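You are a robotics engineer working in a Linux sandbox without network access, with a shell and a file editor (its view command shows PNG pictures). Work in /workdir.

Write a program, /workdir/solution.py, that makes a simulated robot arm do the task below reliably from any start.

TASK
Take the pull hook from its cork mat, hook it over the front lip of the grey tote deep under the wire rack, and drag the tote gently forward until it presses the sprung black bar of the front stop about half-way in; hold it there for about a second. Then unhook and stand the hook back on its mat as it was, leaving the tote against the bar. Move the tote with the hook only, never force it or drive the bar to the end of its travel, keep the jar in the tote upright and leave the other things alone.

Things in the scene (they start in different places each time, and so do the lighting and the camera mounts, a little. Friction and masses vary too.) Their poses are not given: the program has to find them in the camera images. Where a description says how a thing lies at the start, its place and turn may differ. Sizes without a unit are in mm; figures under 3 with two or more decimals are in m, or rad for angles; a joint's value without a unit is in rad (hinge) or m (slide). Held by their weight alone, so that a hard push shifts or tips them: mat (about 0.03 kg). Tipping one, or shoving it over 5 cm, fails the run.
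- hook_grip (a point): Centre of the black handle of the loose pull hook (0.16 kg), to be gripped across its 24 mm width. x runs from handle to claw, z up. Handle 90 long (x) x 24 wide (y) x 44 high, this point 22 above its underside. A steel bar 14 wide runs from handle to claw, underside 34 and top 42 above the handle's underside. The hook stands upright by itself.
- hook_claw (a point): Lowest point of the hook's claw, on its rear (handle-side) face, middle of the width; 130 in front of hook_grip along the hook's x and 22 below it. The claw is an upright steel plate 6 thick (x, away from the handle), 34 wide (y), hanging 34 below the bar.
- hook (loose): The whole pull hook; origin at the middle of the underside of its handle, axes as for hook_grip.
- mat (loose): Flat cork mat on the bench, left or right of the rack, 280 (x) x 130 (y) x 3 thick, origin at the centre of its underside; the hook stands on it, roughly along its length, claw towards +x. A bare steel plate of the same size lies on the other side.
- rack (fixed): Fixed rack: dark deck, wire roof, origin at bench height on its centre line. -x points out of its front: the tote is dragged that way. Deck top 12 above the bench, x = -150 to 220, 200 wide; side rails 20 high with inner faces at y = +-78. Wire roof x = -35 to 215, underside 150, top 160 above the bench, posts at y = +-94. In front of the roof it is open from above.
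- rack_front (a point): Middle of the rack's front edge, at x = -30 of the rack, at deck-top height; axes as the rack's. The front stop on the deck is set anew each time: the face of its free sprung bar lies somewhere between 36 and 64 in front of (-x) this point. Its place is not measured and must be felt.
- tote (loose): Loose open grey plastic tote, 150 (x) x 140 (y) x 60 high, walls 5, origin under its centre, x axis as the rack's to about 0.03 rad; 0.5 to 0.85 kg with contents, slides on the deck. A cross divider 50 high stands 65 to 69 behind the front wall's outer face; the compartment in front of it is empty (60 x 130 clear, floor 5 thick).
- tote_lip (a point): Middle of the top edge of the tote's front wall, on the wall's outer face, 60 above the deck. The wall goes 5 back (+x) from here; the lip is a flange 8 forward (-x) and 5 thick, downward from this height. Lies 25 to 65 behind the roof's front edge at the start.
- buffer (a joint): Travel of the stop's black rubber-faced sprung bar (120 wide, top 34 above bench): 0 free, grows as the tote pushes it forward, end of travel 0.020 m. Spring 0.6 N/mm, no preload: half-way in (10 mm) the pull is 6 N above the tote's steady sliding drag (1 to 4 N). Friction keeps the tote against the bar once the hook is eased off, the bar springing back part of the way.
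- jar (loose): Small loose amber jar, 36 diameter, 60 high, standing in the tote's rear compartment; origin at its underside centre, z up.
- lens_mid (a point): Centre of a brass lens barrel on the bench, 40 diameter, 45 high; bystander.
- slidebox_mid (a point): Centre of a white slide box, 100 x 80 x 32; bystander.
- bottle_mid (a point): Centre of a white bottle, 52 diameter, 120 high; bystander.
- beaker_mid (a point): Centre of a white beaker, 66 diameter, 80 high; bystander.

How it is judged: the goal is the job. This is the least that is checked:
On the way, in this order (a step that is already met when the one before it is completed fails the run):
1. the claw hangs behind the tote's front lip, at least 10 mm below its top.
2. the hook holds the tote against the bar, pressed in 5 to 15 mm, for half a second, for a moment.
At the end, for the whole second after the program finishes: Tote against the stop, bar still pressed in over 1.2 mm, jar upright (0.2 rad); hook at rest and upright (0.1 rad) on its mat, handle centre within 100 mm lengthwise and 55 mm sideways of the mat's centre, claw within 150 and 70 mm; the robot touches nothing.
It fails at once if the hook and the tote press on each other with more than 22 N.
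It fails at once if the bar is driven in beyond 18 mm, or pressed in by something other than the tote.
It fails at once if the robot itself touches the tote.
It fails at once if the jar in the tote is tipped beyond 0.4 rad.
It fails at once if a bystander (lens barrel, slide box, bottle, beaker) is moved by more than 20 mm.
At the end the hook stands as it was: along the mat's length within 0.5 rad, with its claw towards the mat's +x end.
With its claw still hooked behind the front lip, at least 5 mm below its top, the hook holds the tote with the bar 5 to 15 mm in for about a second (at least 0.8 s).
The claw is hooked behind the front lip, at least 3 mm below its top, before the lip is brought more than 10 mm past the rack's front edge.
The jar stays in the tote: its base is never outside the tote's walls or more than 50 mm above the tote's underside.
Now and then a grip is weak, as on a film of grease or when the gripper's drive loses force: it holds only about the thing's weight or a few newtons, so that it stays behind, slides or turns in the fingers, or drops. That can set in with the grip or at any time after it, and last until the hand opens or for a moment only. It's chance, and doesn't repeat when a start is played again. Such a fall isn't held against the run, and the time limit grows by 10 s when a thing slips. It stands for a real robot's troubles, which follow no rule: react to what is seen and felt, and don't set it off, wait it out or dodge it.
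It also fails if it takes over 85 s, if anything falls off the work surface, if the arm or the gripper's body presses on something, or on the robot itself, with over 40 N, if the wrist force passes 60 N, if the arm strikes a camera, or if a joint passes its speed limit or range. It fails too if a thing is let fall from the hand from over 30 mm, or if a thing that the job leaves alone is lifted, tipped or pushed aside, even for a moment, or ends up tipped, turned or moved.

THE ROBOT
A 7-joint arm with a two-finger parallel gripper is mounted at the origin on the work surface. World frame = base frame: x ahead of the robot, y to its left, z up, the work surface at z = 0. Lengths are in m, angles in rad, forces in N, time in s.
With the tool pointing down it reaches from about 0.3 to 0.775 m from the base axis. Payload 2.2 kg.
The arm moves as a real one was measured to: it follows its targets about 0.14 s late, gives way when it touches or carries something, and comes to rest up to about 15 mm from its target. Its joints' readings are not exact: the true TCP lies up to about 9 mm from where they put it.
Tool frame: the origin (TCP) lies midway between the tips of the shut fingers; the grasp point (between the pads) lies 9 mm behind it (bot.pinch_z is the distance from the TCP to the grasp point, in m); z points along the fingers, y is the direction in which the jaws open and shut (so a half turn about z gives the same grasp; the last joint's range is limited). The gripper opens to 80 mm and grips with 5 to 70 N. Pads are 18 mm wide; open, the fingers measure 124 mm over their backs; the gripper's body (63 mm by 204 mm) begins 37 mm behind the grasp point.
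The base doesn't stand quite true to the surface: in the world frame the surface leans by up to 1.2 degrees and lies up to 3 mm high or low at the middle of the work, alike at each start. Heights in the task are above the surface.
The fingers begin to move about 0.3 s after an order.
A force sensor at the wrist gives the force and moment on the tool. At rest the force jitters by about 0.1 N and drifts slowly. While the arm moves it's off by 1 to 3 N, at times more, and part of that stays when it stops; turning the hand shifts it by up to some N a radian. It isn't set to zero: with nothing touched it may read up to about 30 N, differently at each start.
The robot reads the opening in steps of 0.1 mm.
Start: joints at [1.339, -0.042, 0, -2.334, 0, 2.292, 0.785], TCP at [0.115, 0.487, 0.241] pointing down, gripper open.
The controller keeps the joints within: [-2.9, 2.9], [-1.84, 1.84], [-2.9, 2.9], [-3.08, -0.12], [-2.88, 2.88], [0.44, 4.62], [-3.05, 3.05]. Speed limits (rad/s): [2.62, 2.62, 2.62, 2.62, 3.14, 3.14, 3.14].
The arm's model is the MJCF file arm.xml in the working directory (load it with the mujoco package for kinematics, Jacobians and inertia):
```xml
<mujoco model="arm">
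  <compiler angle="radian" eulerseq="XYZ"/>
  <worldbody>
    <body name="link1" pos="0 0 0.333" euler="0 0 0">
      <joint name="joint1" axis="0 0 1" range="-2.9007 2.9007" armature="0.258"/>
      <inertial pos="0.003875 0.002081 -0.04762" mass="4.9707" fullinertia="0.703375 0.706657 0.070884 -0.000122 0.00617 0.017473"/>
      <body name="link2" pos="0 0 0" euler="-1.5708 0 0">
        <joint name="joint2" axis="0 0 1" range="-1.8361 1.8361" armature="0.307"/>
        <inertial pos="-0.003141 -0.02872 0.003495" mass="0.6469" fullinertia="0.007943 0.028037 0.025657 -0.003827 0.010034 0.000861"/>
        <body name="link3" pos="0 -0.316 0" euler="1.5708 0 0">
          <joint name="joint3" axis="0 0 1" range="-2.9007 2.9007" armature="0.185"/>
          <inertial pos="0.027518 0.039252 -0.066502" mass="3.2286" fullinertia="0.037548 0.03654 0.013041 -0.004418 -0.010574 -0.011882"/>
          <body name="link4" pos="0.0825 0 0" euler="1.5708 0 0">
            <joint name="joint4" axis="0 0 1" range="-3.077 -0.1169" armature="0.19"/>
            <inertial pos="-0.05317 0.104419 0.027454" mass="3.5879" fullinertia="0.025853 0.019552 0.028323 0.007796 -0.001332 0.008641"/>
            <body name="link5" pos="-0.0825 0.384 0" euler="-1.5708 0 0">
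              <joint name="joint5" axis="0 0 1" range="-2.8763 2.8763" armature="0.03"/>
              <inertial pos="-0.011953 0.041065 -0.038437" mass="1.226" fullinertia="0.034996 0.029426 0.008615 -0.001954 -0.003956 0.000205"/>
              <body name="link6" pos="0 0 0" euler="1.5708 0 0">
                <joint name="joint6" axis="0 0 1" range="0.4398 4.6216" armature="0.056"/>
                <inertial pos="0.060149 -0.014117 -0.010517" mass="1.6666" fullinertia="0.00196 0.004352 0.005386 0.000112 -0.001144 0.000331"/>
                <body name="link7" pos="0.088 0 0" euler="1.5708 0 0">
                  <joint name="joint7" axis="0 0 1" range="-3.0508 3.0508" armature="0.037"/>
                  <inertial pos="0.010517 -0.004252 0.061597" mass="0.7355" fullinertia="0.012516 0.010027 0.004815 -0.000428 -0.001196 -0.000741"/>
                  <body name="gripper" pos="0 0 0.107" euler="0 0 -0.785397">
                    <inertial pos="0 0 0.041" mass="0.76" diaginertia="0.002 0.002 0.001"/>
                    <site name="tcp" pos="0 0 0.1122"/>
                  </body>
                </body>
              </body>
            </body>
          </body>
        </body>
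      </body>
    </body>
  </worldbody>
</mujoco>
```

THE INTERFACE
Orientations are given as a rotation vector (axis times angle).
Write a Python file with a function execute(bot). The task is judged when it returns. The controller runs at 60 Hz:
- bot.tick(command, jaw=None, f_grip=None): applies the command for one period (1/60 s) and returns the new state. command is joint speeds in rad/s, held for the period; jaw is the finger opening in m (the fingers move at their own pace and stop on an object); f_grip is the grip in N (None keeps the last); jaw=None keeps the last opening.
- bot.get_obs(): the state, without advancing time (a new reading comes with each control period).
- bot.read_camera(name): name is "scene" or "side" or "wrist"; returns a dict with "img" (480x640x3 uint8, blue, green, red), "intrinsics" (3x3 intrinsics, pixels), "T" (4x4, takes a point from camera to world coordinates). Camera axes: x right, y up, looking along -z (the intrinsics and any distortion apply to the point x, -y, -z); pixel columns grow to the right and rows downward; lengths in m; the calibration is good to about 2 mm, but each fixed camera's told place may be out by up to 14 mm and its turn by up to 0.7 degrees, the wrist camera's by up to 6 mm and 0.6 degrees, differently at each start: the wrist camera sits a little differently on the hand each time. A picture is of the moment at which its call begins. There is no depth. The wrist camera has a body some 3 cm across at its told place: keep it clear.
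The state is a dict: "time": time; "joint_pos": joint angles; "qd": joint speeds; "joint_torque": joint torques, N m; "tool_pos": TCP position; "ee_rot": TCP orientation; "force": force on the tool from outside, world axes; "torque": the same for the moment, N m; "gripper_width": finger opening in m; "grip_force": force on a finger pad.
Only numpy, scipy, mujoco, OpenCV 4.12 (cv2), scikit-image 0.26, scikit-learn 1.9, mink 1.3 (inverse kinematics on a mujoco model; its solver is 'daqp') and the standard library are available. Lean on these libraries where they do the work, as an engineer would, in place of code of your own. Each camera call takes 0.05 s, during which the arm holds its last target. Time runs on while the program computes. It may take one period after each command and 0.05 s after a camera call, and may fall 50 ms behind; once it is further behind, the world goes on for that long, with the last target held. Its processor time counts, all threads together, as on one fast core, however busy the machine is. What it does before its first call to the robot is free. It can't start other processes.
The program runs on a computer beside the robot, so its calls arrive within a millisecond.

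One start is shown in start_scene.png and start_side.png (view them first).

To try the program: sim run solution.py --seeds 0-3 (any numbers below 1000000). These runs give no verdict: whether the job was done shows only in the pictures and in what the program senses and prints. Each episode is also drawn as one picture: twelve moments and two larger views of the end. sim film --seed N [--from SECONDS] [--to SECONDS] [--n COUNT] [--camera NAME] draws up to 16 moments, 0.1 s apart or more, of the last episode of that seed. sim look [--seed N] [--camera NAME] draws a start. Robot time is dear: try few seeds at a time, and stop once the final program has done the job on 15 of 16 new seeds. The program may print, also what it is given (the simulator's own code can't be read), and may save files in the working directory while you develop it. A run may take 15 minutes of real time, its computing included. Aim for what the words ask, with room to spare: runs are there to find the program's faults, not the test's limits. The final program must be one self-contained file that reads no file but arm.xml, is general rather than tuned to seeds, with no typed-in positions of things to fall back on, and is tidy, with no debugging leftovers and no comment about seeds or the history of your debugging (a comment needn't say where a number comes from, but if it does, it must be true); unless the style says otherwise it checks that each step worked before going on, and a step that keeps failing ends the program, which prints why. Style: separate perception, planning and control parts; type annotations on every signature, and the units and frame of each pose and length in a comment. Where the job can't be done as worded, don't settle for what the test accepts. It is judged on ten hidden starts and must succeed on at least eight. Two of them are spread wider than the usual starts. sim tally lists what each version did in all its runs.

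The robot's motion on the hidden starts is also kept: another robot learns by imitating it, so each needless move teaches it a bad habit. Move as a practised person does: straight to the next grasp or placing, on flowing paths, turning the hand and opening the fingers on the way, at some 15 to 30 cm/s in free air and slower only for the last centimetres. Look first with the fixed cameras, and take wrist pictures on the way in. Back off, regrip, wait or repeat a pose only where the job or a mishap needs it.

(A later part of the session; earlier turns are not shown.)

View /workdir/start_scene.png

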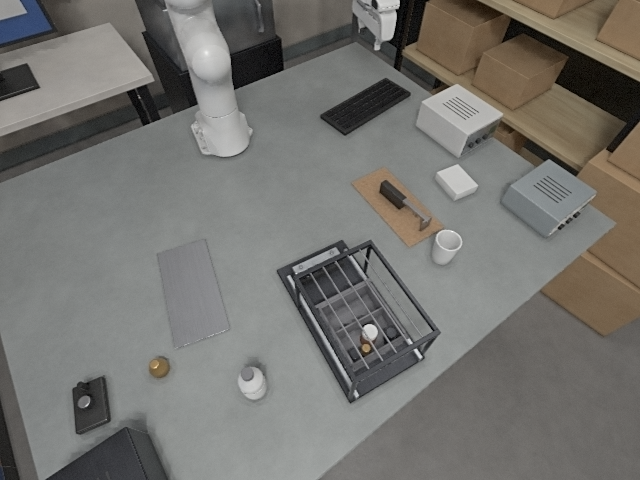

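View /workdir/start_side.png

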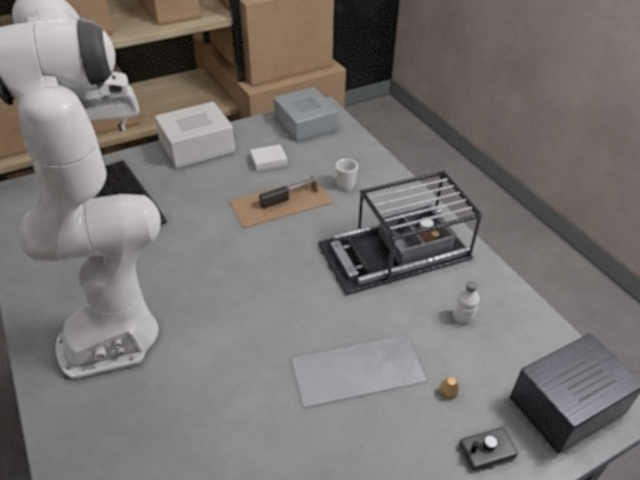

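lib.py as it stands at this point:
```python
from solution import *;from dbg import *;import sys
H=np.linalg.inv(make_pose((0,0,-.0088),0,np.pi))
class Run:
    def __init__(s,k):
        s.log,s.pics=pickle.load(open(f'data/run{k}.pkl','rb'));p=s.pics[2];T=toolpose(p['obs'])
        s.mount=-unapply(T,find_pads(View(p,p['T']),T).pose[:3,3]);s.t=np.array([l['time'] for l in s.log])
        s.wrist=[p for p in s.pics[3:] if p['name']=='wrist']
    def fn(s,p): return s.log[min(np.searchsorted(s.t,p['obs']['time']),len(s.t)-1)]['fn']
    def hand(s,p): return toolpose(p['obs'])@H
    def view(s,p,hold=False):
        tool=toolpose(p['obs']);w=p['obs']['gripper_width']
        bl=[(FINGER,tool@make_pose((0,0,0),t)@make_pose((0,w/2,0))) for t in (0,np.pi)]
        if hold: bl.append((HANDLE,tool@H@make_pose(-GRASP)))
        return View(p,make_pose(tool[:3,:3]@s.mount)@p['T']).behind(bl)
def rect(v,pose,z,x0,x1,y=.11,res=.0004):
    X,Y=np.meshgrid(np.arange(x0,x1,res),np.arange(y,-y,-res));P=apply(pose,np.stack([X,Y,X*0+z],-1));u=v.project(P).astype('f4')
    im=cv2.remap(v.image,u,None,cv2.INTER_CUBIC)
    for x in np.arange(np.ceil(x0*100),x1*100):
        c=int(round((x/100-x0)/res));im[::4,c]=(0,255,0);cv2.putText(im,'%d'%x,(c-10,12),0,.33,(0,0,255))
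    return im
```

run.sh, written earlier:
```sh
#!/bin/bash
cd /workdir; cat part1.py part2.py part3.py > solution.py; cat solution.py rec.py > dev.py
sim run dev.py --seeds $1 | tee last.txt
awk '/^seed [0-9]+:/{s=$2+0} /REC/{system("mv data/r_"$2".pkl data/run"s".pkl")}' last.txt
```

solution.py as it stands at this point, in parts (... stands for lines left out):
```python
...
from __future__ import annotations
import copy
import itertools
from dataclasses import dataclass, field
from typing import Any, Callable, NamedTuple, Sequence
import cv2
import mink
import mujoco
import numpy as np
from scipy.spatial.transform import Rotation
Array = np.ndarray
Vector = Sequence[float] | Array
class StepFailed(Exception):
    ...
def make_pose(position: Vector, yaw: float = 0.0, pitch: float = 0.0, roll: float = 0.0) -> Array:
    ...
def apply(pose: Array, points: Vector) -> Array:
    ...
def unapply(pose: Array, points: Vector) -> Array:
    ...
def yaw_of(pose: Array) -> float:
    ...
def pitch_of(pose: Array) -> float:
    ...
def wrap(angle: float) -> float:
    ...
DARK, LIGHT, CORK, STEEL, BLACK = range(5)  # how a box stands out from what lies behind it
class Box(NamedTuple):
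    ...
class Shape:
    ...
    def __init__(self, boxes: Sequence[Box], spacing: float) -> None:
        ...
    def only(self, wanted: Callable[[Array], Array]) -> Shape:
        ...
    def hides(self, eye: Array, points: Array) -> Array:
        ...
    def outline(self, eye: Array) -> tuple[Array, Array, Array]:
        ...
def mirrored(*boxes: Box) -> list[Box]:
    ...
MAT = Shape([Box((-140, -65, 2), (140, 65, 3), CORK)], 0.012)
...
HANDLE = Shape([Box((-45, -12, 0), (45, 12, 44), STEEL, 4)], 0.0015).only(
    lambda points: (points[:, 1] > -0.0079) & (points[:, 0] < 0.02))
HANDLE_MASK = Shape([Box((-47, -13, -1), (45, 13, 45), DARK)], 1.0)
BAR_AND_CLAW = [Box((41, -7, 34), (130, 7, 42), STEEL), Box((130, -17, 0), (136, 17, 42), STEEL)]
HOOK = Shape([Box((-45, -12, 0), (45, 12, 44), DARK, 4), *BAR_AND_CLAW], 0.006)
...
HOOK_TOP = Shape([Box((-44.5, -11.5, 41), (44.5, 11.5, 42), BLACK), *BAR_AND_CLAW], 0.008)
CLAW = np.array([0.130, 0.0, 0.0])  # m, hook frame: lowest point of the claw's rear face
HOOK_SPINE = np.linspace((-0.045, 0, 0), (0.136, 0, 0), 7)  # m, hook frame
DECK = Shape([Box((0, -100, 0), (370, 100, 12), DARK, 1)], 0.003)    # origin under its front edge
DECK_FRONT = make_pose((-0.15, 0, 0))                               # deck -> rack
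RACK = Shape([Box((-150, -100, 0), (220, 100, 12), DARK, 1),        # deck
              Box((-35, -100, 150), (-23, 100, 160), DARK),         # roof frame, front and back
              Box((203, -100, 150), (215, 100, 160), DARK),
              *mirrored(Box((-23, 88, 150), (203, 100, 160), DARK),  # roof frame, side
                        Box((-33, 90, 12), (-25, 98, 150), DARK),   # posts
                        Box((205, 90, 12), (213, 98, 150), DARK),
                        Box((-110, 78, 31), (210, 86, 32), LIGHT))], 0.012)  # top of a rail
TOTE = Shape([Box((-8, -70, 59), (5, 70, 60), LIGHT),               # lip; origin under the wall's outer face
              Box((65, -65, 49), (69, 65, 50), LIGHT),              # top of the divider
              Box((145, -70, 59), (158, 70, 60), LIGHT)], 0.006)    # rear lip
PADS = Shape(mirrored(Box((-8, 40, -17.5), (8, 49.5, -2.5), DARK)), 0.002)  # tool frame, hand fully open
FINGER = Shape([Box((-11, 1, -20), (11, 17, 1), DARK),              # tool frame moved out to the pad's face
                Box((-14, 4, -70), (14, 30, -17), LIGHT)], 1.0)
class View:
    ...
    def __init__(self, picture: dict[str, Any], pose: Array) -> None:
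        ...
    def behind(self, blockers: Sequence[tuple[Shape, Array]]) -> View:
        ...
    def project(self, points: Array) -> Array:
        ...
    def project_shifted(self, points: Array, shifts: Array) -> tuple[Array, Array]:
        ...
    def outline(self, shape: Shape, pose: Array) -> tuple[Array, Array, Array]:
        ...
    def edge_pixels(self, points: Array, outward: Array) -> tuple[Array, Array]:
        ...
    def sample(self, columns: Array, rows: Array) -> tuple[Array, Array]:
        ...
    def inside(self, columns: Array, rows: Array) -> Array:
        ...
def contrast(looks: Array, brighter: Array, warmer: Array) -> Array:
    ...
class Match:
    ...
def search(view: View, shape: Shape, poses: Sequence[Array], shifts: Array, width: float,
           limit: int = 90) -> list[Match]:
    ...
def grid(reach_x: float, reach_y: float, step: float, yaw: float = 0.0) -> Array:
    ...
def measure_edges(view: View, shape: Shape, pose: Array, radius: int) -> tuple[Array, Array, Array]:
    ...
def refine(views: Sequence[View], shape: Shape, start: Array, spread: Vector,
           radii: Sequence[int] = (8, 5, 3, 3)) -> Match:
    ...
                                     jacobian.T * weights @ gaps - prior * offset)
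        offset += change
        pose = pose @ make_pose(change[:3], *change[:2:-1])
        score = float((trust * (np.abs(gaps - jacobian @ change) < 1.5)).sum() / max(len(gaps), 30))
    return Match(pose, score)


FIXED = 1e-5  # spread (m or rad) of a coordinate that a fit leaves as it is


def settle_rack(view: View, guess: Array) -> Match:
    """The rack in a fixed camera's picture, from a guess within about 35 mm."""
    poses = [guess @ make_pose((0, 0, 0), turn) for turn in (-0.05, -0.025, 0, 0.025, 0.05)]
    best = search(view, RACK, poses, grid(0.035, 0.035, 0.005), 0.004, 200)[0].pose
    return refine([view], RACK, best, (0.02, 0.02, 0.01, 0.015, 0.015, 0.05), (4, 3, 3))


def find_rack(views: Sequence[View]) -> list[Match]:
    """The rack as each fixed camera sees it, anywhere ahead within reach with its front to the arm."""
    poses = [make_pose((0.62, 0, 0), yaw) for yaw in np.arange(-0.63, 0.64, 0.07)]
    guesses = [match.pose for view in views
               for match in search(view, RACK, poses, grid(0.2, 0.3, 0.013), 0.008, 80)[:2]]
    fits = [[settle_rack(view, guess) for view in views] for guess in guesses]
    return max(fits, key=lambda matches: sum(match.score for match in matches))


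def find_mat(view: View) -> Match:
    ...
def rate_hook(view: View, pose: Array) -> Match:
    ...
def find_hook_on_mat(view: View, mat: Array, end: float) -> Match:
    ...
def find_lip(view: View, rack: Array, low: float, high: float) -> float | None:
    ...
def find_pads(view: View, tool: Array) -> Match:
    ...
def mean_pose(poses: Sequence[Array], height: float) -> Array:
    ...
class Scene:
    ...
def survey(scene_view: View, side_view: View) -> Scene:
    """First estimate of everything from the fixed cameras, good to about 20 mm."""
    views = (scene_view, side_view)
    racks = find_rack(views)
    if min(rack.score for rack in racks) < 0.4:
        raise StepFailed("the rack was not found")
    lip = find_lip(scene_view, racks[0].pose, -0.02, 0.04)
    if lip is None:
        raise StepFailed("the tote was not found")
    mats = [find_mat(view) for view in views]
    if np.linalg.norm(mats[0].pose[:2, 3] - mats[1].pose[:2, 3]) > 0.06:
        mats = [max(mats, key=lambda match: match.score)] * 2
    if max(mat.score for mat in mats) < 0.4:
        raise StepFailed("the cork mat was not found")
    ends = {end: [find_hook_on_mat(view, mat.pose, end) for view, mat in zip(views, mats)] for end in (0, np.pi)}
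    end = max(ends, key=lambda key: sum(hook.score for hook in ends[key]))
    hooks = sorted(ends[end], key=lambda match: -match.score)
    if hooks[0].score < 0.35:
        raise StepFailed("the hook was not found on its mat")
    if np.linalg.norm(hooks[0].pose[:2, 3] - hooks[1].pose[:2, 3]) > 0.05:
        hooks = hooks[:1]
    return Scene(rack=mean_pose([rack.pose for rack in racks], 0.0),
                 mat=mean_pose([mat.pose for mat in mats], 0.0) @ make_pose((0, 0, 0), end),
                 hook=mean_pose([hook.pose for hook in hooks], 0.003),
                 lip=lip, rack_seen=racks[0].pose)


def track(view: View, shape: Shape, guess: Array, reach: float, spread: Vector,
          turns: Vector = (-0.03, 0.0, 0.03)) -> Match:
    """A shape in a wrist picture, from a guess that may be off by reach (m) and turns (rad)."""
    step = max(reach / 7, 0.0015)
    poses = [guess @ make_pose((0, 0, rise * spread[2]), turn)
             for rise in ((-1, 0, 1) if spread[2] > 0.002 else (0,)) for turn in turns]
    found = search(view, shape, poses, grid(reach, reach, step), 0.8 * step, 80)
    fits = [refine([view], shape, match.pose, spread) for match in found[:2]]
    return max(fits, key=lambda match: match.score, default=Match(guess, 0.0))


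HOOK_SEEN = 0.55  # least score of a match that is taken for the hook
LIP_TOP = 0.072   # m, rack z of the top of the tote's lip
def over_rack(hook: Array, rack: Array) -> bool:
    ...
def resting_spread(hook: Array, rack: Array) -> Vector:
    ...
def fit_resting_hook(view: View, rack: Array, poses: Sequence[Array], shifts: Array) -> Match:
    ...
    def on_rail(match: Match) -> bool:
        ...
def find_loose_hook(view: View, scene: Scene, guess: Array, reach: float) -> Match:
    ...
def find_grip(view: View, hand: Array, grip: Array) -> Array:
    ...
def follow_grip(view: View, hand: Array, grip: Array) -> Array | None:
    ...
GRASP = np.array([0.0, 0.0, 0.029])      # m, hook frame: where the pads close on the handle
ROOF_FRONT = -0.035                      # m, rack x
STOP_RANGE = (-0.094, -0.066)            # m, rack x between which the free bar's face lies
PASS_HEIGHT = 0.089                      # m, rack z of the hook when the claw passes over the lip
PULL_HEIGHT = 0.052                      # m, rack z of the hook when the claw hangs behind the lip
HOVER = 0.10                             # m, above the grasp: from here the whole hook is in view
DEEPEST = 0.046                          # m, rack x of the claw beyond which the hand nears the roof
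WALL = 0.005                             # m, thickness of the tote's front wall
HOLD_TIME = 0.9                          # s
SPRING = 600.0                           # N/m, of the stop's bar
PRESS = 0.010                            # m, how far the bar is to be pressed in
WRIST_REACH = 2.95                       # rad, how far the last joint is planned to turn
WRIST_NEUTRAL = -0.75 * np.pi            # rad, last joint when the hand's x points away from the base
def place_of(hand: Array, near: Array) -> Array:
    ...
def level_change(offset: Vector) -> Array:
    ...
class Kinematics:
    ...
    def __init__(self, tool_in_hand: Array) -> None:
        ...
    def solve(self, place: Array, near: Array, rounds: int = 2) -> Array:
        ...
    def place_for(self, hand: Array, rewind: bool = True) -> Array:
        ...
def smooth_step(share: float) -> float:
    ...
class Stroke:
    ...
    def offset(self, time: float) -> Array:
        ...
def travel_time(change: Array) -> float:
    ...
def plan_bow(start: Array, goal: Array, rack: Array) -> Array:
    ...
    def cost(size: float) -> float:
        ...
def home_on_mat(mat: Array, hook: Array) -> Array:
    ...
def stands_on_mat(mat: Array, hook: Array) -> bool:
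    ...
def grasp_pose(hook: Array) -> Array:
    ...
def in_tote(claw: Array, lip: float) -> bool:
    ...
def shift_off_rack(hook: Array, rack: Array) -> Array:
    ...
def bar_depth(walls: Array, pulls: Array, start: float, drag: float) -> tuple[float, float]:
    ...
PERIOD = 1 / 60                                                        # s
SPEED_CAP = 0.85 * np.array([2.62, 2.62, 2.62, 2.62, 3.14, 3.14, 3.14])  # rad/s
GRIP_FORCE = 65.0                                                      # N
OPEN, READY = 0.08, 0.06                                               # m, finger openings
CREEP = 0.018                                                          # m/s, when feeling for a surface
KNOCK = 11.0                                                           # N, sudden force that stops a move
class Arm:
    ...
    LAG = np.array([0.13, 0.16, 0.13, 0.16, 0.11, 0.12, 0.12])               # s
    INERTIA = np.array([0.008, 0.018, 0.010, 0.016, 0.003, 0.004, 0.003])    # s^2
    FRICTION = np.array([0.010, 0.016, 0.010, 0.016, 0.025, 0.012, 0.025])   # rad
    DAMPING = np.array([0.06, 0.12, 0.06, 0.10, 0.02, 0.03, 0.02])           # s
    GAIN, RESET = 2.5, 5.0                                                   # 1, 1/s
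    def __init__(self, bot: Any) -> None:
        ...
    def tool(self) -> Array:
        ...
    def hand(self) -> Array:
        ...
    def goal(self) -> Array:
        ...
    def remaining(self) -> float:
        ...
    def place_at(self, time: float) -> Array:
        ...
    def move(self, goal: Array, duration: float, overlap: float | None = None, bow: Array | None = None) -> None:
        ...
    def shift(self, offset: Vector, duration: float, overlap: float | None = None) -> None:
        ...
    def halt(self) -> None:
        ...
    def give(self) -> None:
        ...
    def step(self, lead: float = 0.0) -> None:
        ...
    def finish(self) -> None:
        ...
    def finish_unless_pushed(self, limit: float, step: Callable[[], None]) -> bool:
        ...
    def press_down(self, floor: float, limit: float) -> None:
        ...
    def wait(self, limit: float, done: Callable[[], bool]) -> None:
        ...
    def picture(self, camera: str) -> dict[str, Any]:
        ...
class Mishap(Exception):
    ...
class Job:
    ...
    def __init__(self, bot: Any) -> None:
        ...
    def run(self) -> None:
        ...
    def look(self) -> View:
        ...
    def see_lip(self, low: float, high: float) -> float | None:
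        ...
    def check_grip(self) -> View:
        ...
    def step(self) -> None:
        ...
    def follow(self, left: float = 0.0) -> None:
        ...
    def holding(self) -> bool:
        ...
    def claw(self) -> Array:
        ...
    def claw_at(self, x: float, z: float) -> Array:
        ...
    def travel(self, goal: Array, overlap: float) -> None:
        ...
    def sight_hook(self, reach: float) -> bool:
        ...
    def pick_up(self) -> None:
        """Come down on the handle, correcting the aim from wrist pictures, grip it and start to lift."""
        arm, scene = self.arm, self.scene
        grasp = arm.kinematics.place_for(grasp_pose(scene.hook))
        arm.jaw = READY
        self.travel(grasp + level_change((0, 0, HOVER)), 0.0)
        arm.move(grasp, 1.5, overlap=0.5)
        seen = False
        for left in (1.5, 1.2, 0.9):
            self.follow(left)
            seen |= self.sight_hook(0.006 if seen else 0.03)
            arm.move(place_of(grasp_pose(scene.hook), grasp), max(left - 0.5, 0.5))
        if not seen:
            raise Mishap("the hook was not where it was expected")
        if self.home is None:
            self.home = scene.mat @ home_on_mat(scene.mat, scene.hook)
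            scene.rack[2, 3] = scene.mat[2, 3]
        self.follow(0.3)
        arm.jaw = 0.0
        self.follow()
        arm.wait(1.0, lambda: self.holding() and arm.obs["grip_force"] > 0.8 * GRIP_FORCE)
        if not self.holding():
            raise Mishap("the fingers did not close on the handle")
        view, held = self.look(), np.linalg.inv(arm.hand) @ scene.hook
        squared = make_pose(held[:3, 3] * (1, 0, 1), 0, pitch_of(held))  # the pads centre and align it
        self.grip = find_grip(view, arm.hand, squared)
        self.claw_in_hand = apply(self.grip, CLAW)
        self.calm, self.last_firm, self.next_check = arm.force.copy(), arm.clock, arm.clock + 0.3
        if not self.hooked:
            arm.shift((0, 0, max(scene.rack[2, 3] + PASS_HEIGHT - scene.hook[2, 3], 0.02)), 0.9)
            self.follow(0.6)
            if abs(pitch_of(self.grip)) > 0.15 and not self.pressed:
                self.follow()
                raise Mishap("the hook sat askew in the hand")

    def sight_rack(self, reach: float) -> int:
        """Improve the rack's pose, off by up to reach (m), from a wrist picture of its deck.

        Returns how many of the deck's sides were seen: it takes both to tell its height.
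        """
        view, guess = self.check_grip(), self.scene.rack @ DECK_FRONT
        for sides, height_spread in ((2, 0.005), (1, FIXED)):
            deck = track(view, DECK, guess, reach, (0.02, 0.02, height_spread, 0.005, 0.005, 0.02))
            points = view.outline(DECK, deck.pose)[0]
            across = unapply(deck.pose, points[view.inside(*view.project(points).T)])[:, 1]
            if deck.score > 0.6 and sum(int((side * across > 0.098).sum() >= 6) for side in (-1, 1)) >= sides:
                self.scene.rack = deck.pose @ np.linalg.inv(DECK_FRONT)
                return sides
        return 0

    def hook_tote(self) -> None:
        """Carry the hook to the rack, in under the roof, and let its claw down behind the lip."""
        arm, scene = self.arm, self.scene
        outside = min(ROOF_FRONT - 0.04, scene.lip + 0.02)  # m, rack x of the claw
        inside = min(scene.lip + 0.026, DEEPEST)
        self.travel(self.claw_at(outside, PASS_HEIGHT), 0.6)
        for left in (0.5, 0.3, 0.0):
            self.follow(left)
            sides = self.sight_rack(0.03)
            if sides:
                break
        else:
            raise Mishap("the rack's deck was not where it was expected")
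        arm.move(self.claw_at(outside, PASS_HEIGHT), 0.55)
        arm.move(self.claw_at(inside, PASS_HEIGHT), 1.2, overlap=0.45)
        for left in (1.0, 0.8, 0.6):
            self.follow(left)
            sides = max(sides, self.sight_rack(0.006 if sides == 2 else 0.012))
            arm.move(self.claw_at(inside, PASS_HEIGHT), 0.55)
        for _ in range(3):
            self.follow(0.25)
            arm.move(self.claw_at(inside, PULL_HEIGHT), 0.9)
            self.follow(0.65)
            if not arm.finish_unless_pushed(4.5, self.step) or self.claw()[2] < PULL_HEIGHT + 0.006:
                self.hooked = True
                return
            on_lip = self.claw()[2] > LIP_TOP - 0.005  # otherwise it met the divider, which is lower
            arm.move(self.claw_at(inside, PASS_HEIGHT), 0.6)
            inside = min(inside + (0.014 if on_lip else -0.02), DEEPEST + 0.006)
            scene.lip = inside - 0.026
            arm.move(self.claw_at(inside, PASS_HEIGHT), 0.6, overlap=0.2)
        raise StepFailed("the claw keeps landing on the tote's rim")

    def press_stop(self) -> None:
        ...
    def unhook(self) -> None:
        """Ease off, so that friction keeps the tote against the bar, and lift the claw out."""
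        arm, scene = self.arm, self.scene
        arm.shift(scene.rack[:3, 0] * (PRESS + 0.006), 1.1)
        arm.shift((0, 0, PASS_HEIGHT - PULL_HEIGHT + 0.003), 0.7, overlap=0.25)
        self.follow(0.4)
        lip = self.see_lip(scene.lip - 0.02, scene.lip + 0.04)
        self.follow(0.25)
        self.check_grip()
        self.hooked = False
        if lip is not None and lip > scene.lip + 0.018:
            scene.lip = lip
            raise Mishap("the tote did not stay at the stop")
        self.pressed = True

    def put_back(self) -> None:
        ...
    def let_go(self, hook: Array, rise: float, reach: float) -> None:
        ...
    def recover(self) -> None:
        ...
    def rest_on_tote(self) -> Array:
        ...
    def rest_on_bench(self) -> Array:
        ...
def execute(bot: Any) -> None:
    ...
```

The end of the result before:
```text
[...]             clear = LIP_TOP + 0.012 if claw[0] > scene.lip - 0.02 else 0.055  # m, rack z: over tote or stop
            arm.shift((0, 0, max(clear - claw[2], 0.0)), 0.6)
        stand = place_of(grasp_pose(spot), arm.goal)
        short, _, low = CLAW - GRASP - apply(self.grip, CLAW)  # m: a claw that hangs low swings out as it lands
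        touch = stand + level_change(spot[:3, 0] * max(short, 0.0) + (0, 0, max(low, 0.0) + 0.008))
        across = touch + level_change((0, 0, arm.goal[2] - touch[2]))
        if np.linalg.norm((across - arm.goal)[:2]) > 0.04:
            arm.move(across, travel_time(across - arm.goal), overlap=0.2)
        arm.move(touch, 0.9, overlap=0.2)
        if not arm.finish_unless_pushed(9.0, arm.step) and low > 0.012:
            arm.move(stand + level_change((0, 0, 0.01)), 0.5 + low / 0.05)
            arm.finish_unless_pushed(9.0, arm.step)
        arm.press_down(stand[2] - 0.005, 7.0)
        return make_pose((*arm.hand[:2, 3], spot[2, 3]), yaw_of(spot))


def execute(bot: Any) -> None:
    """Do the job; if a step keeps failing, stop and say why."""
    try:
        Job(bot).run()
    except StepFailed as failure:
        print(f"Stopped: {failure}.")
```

```bash
cd /workdir && python - <<'E'
q=open('part3.py').read()
q=q.replace('''        arm.shift(scene.rack[:3, 0] * (PRESS + 0.006), 1.1)
''','''        ease_time = max(1.1, 3.0 / self.drag)  # s: a tote that slides easily would coast off the bar
        arm.shift(scene.rack[:3, 0] * (PRESS + 0.006), ease_time)
''')
open('part3.py','w').write(q)
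E
cat part1.py part2.py part3.py > solution.py; python - <<'E'
from lib import *
for k in (0,4,7,10,2,9):
    r=Run(k);S=[p for p in r.pics if p['name']=='scene' and p['img'].shape[0]>1]
    v=lambda p:View(p,p['T'])
    rack=find_rack([v(r.pics[0]),v(r.pics[1])])[0].pose;o=[]
    for p in S[1:]:
        x=find_lip(v(p),rack,-.115,-.055)
        if x is None: continue
        m=refine([v(p).behind([(RACK,rack)])],TOTE,rack@make_pose((x,0,.012)),(.003,.005,FIXED,FIXED,FIXED,.02),(3,2,2))
        o.append('t=%.1f lip %.1f'%(p['obs']['time'],unapply(rack,m.pose[:3,3])[0]*1e3))
    print(k,o)
E
sim run solution.py --seeds 200-205 | grep -v drawn
```

```text
0 ['t=21.8 lip -77.6']
4 ['t=13.6 lip -81.7', 't=17.2 lip -81.8']
7 ['t=15.7 lip -90.7', 't=19.8 lip -90.6']
10 ['t=16.5 lip -88.3', 't=27.0 lip -88.4']
2 ['t=19.1 lip -82.8', 't=23.2 lip -82.9']
9 ['t=9.9 lip -64.2', 't=19.4 lip -80.4', 't=23.2 lip -80.4']
seed 200: ran (21.02 s, 0.5 s of it while the program computed)
  peaks (forces smoothed over 0.04 s; joint_speed as a share of its limit): {'wrist_N': 9.49, 'joint_speed': 0.84}
  printed:
    Held the tote against the bar with 8.6 N; its sliding drag was 3.4 N.
    Done: the hook stands on its mat again.
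seed 201: ran (22.69 s, 0.51 s of it while the program computed)
  peaks (forces smoothed over 0.04 s; joint_speed as a share of its limit): {'wrist_N': 9.28, 'joint_speed': 0.63}
  printed:
    Held the tote against the bar with 8.8 N; its sliding drag was 3.4 N.
    Done: the hook stands on its mat again.
seed 202: ran (20.01 s, 0.56 s of it while the program computed)
  peaks (forces smoothed over 0.04 s; joint_speed as a share of its limit): {'wrist_N': 8.51, 'joint_speed': 0.78}
  printed:
    At 2.7 s the hook was not where it was expected.
    Held the tote against the bar with 7.8 N; its sliding drag was 2.8 N.
    Done: the hook stands on its mat again.
seed 203: ran (23.82 s, 0.5 s of it while the program computed)
  peaks (forces smoothed over 0.04 s; joint_speed as a share of its limit): {'wrist_N': 11.24, 'joint_speed': 0.52}
  printed:
    Held the tote against the bar with 10.5 N; its sliding drag was 4.0 N.
    Done: the hook stands on its mat again.
seed 204: ran (21.5 s, 0.48 s of it while the program computed)
  peaks (forces smoothed over 0.04 s; joint_speed as a share of its limit): {'wrist_N': 10.43, 'joint_speed': 0.73}
  printed:
    Held the tote against the bar with 9.6 N; its sliding drag was 4.0 N.
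    Done: the hook stands on its mat again.
seed 205: ran (22.55 s, 0.5 s of it while the program computed)
  peaks (forces smoothed over 0.04 s; joint_speed as a share of its limit): {'wrist_N': 9.17, 'joint_speed': 0.74}
  printed:
    Held the tote against the bar with 8.6 N; its sliding drag was 3.3 N.
    Done: the hook stands on its mat again.
6 run
```

```bash
cd /workdir && ./run.sh 202 | grep -v drawn; cat > t12.py <<'E'
from lib import *
r=Run(int(sys.argv[1]));v=lambda p:View(p,p['T'])
sc=survey(v(r.pics[0]),v(r.pics[1]));print(ps(sc.mat),ps(sc.hook));A=[];seen=False
for p in r.wrist[:3]:
    view=r.view(p);reach=.006 if seen else .03
    mat=track(view,MAT,sc.mat,reach,(0.02,0.02,0.008,0.015,0.015,0.05));g=sc.mat
    if mat.score>=.4: sc.mat,sc.hook=mat.pose,mat.pose@np.linalg.inv(sc.mat)@sc.hook
    h=track(view,HOOK_TOP,sc.hook,min(reach,.018),(0.01,0.01,FIXED,FIXED,FIXED,0.1),np.linspace(-3,3,7)*reach)
    print(ps(mat.pose),mat.score,ps(h.pose),h.score)
    if h.score>.55: seen=True;sc.hook=h.pose
    A.append(draw(view,[(MAT,mat.pose),(HOOK_TOP,h.pose),(MAT,g)],zoom=1))
tile(A,3,'pics/a.png')
E
python t12.py 202
```

View /workdir/pics/a.png

```text
seed 202: ran (20.6 s, 0.55 s of it while the program computed)
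  peaks (forces smoothed over 0.04 s; joint_speed as a share of its limit): {'wrist_N': 8.51, 'joint_speed': 0.78}
  printed:
    At 2.6 s the hook was not where it was expected.
    DBG loose 0.89 rack [-246.254  226.058    6.686    0.009   -0.      -0.   ] mat [-57.448 -33.453   0.017] lip -0.000
    DBG grip [ -0.962  -0.127 -28.859   0.001  -0.002  -0.   ]
    Held the tote against the bar with 7.8 N; its sliding drag was 2.7 N.
    DBG lip -0.09270634438116493 -0.0917063443811649
    DBG loose 0.87 rack [-249.409  237.36     2.185    0.008   -0.002   -0.003] mat [-56.597 -26.01    0.017] lip -0.092
    Done: the hook stands on its mat again.
    REC bd551d
1 run
[414.061 352.778   0.      0.032   0.      0.   ] [360.814 345.518   3.      0.055   0.      0.   ]
[412.296 352.465   5.523   0.045   0.002   0.   ] 0.9833949208259583 [355.366 321.321   8.612   0.016   0.002   0.   ] 0.4055958092212677
[412.702 351.897   5.253   0.045   0.001   0.   ] 0.9840019345283508 [355.082 322.811   8.295   0.003   0.001   0.   ] 0.3541741967201233
[412.612 351.658   4.814   0.046   0.002   0.   ] 0.9806486964225769 [355.625 323.234   7.913  -0.      0.002  -0.   ] 0.23722831904888153
```

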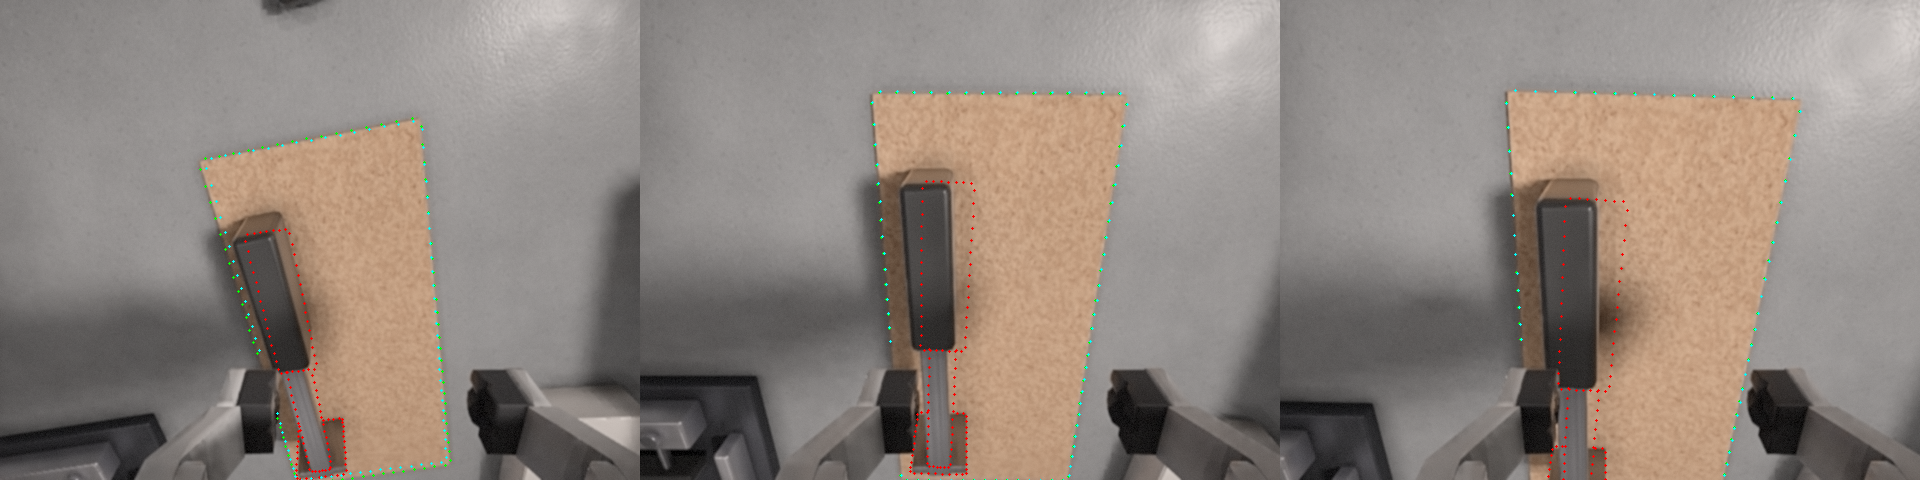

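```bash
cd /workdir && cat > t13.py <<'E'
from lib import *
import glob,time
v=lambda p:View(p,p['T']);A=[]
for k in (0,2,3,4,5,6,7,8,9,10,202):
    r=Run(k);views=[v(p) for p in r.pics[:2]];mats=[find_mat(x) for x in views]
    ends={e:[find_hook_on_mat(x,m.pose,e) for x,m in zip(views,mats)] for e in (0,np.pi)}
    e=max(ends,key=lambda q:sum(h.score for h in ends[q]))
    print(k,*[(ps(np.linalg.inv(m.pose)@h.pose)[[0,1,3]],round(h.score,2)) for m,h in zip(mats,ends[e])],end=' ')
    if k==202: A=[draw(x,[(HOOK,h.pose)],(600,500),5,h.pose[:3,3]) for x,h in zip(views,ends[e])]
    sc=survey(*views);p=r.wrist[0]
    if p['img'].shape[0]>1:
        view=r.view(p);mat=track(view,MAT,sc.mat,.03,(0.02,0.02,0.008,0.015,0.015,0.05));g=mat.pose@np.linalg.inv(sc.mat)@sc.hook
        for reach in (.018,.03,.04):
            h=track(view,HOOK_TOP,g,reach,(0.01,0.01,FIXED,FIXED,FIXED,0.1),np.linspace(-3,3,7)*.03);print('|',ps(np.linalg.inv(g)@h.pose)[:2].round(0),round(h.score,2),end='')
    print()
tile(A,2,'pics/a.png')
E
python t13.py
```

View /workdir/pics/a.png

```text
0 (array([ 51.582, -11.554,   3.111]), 0.82) (array([55.522, -9.949,  3.107]), 0.85) | [-1. -0.] 0.81| [-1. -1.] 0.82| [-1. -0.] 0.81
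2 (array([-62.32 ,   7.132,  -0.11 ]), 0.94) (array([-63.965, -17.127,  -0.025]), 0.76) | [ 3. 10.] 0.9| [ 3. 10.] 0.93| [ 3. 10.] 0.92
3 (array([81.001, 24.085, -2.834]), 0.91) (array([80.509, 24.677, -2.823]), 0.68) 
4 (array([-61.531,  32.107,   0.051]), 0.8) (array([-60.02 ,  29.758,   0.068]), 0.75) | [ 1. -2.] 0.79| [-13.  -1.] 0.57| [-27.  -1.] 0.46
5 (array([-10.126, -21.787,   0.435]), 0.93) (array([ -4.215, -22.693,   0.453]), 0.82) | [-0.  0.] 0.86| [-0.  0.] 0.86| [-6.  0.] 0.64
6 (array([76.654, 10.648, -2.924]), 0.57) (array([79.674, 10.258, -2.948]), 0.89) | [-0. -1.] 0.85| [-0. -1.] 0.85| [-0. -1.] 0.86
7 (array([-15.728,  20.858,  -0.38 ]), 0.89) (array([-13.732,  21.902,  -0.373]), 0.78) | [-1.  1.] 0.94| [-1.  1.] 0.94| [-1.  1.] 0.93
8 (array([-70.48 ,  18.515,  -0.01 ]), 0.74) (array([-74.71 ,  21.024,   0.082]), 0.69) | [-3. -1.] 0.83| [-3. -1.] 0.83| [-3. -1.] 0.83
9 (array([-36.32 , -22.004,   0.305]), 0.96) (array([-34.31 , -23.475,   0.351]), 0.74) | [-1. -1.] 0.86| [-1. -1.] 0.86| [-1. -1.] 0.86
10 (array([36.584,  1.939,  3.046]), 0.81) (array([38.794,  1.547,  3.03 ]), 0.74) | [-1. -0.] 0.61| [-1. -0.] 0.62| [-3. -0.] 0.59
202 (array([-57.032, -31.425,   0.034]), 0.86) (array([-55.325, -33.367,   0.026]), 0.87) | [ -5. -23.] 0.41| [ -5. -28.] 0.82| [ -5. -28.] 0.83
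```

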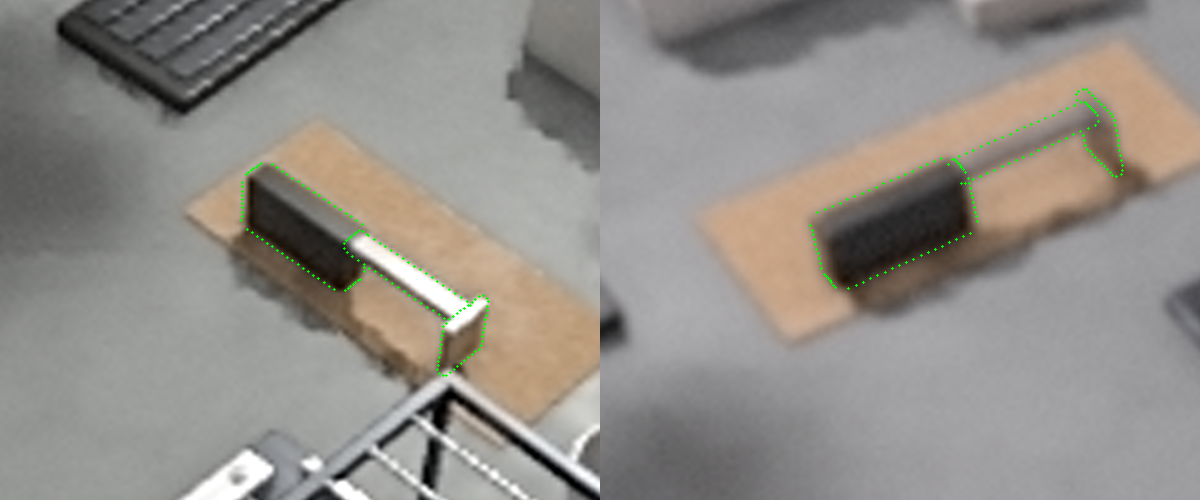

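```bash
cd /workdir && python - <<'E'
p=open('part1.py').read()
p=p.replace('''    fits = [[settle_rack(view, guess) for view in views] for guess in guesses]
    return max(fits, key=lambda matches: sum(match.score for match in matches))
''','''    pairs = itertools.product(*([settle_rack(view, guess) for guess in guesses] for view in views))
    return max(pairs, key=lambda pair: sum(match.score for match in pair) - (apart(*pair) > CAMERAS_AGREE))
''').replace("def find_rack(views: Sequence[View]) -> list[Match]:","def find_rack(views: tuple[View, View]) -> tuple[Match, ...]:")
p=p.replace('''FIXED = 1e-5  # spread (m or rad) of a coordinate that a fit leaves as it is
''','''FIXED = 1e-5         # spread (m or rad) of a coordinate that a fit leaves as it is
CAMERAS_AGREE = 0.1  # m, how far apart the two fixed cameras may place the same thing


def apart(first: Match, second: Match) -> float:
    """Level distance (m) between two matches."""
    return float(np.linalg.norm(first.pose[:2, 3] - second.pose[:2, 3]))
''')
open('part1.py','w').write(p)
p=open('part2.py').read()
a=p.index("    mats = [find_mat(view)");b=p.index("def track(")
p=p[:a]+'''    mats = [find_mat(view) for view in views]
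    if max(mat.score for mat in mats) < 0.4:
        raise StepFailed("the cork mat was not found")
    sights = list(zip(views, mats))
    if apart(*mats) > CAMERAS_AGREE or min(mat.score for mat in mats) < 0.3:
        sights = [max(sights, key=lambda sight: sight[1].score)]
    ends = {end: [find_hook_on_mat(view, mat.pose, end) for view, mat in sights] for end in (0, np.pi)}
    end = max(ends, key=lambda key: sum(hook.score for hook in ends[key]))
    # hook -> mat, in which each camera's own error cancels
    hooks = sorted((Match(np.linalg.inv(mat.pose) @ hook.pose, hook.score) for (_, mat), hook in zip(sights, ends[end])),
                   key=lambda match: -match.score)
    if hooks[0].score < 0.35:
        raise StepFailed("the hook was not found on its mat")
    mat = mean_pose([mat.pose for _, mat in sights], 0.0)
    return Scene(rack=mean_pose([rack.pose for rack in racks], 0.0), mat=mat @ make_pose((0, 0, 0), end),
                 hook=mat @ mean_pose([hook.pose for hook in hooks if apart(hook, hooks[0]) < 0.03], 0.003),
                 lip=lip, rack_seen=racks[0].pose)


'''+p[b:]
p=p.replace('''    found = search(view, shape, poses, grid(reach, reach, step), 0.8 * step, 80)
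''','''    found = search(view, shape, poses, grid(reach, reach, step), 0.8 * step, 80)
    if found and step > 0.005:  # too coarse to refine from
        return track(view, shape, found[0].pose, 2 * step, spread)
''')
p=p.replace("good to about 20 mm","good to about 30 mm")
p=p.replace("""    hooks = sorted((Match(np.linalg.inv(mat.pose) @ hook.pose, hook.score) for (_, mat), hook in zip(sights, ends[end])),
                   key=lambda match: -match.score)
""","""    hooks = [Match(np.linalg.inv(mat.pose) @ hook.pose, hook.score) for (_, mat), hook in zip(sights, ends[end])]
    hooks.sort(key=lambda match: -match.score)
""")
open('part2.py','w').write(p)
q=open('part3.py').read()
q=q.replace('''        for left in (1.5, 1.2, 0.9):
            self.follow(left)
            seen |= self.sight_hook(0.006 if seen else 0.03)
''','''        for left, reach in ((1.5, 0.03), (1.2, 0.055), (0.9, 0.055)):
            self.follow(left)
            seen |= self.sight_hook(0.006 if seen else reach)
''')
q=q.replace('''        for left in (0.5, 0.3, 0.0):
            self.follow(left)
            sides = self.sight_rack(0.03)
''','''        for left, reach in ((0.5, 0.03), (0.3, 0.055), (0.0, 0.055)):
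            self.follow(left)
            sides = self.sight_rack(reach)
''')
open('part3.py','w').write(q)
E
cat part1.py part2.py part3.py > solution.py; awk 'length>120{print FNR}' solution.py
cat > t14.py <<'E'
from lib import *
v=lambda p:View(p,p['T'])
for k in (0,1,4,6,7,8,10,912,919,202):
    try: r=Run(k)
    except Exception: continue
    views=[v(p) for p in r.pics[:2]];sc=survey(*views);rk=find_rack(views);ms=[find_mat(x) for x in views]
    view=r.view(r.wrist[0]);o=[]
    mat=track(view,MAT,sc.mat,.03,(0.02,0.02,0.008,0.015,0.015,0.05))
    g=mat.pose@np.linalg.inv(sc.mat)@sc.hook;h=track(view,HOOK_TOP,g,.018,(0.01,0.01,FIXED,FIXED,FIXED,0.1),np.linspace(-3,3,7)*.03)
    m2=track(r.view(r.wrist[1]),MAT,make_pose((.035,-.04,0))@sc.mat,.055,(0.02,0.02,0.008,0.015,0.015,0.05))
    P=[p for p in r.wrist if 'sight_rack' in r.fn(p)][:2]
    sc.rack[2,3]=mat.pose[2,3]
    def dk(p,off,reach): return track(r.view(p).behind([(HANDLE_MASK,r.hand(p)@make_pose(-GRASP))]),DECK,make_pose(off)@sc.rack@DECK_FRONT,reach,(.02,.02,.005,.005,.005,.02))
    d=dk(P[1],(0,0,0),.03);d2=[dk(P[1],o,.055) for o in ((.035,.035,0),(-.035,-.035,0))]
    print(k,'apart %.0f %.0f'%(apart(*ms)*1e3,apart(*rk)*1e3),'mat',(ps(mat.pose)-ps(sc.mat))[:2].round(0),'%.2f/%.2f'%(mat.score,m2.score),'hook',ps(np.linalg.inv(g)@h.pose)[:2].round(0),'%.2f'%h.score,'rack',(ps(d.pose)-ps(sc.rack@DECK_FRONT))[:2].round(0),'%.2f'%d.score,[(round(x.score,2),round(apart(x,d)*1e3)) for x in d2])
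E
python t14.py
```

```text
0 apart 6 6 mat [17. -6.] 0.98/0.99 hook [-1. -0.] 0.82 rack [16. -7.] 0.99 [(0.99, 0), (0.99, 0)]
1 apart 17 8 mat [ 4. 14.] 0.88/0.86 hook [-1. -0.] 0.87 rack [5. 4.] 0.99 [(0.99, 0), (0.99, 0)]
4 apart 9 1 mat [20.  4.] 0.96/0.96 hook [ 1. -2.] 0.79 rack [18. -1.] 1.00 [(1.0, 0), (1.0, 0)]
6 apart 19 13 mat [ -3. -12.] 0.99/0.99 hook [-0. -1.] 0.85 rack [ -2. -10.] 1.00 [(1.0, 0), (1.0, 0)]
7 apart 9 9 mat [ 14. -16.] 0.94/0.91 hook [-1.  1.] 0.94 rack [ 15. -13.] 1.00 [(1.0, 0), (1.0, 0)]
8 apart 30 15 mat [-1. 22.] 1.00/1.00 hook [-3. -0.] 0.83 rack [ 2. 10.] 0.99 [(0.99, 0), (0.99, 0)]
10 apart 13 19 mat [  7. -23.] 0.93/0.92 hook [-1. -0.] 0.62 rack [  8. -20.] 0.99 [(0.99, 0), (0.99, 0)]
912 apart 22 20 mat [-2. -8.] 0.96/0.96 hook [ 3. 10.] 0.89 rack [  1. -10.] 0.83 [(0.83, 0), (0.83, 0)]
919 apart 7 14 mat [18. -8.] 0.79/0.84 hook [-1. -1.] 0.82 rack [ 17. -11.] 1.00 [(1.0, 0), (1.0, 0)]
202 apart 55 33 mat [-2. -0.] 0.98/0.98 hook [-2. -2.] 0.83 rack [ 5. -3.] 1.00 [(0.99, 0), (0.99, 0)]
```

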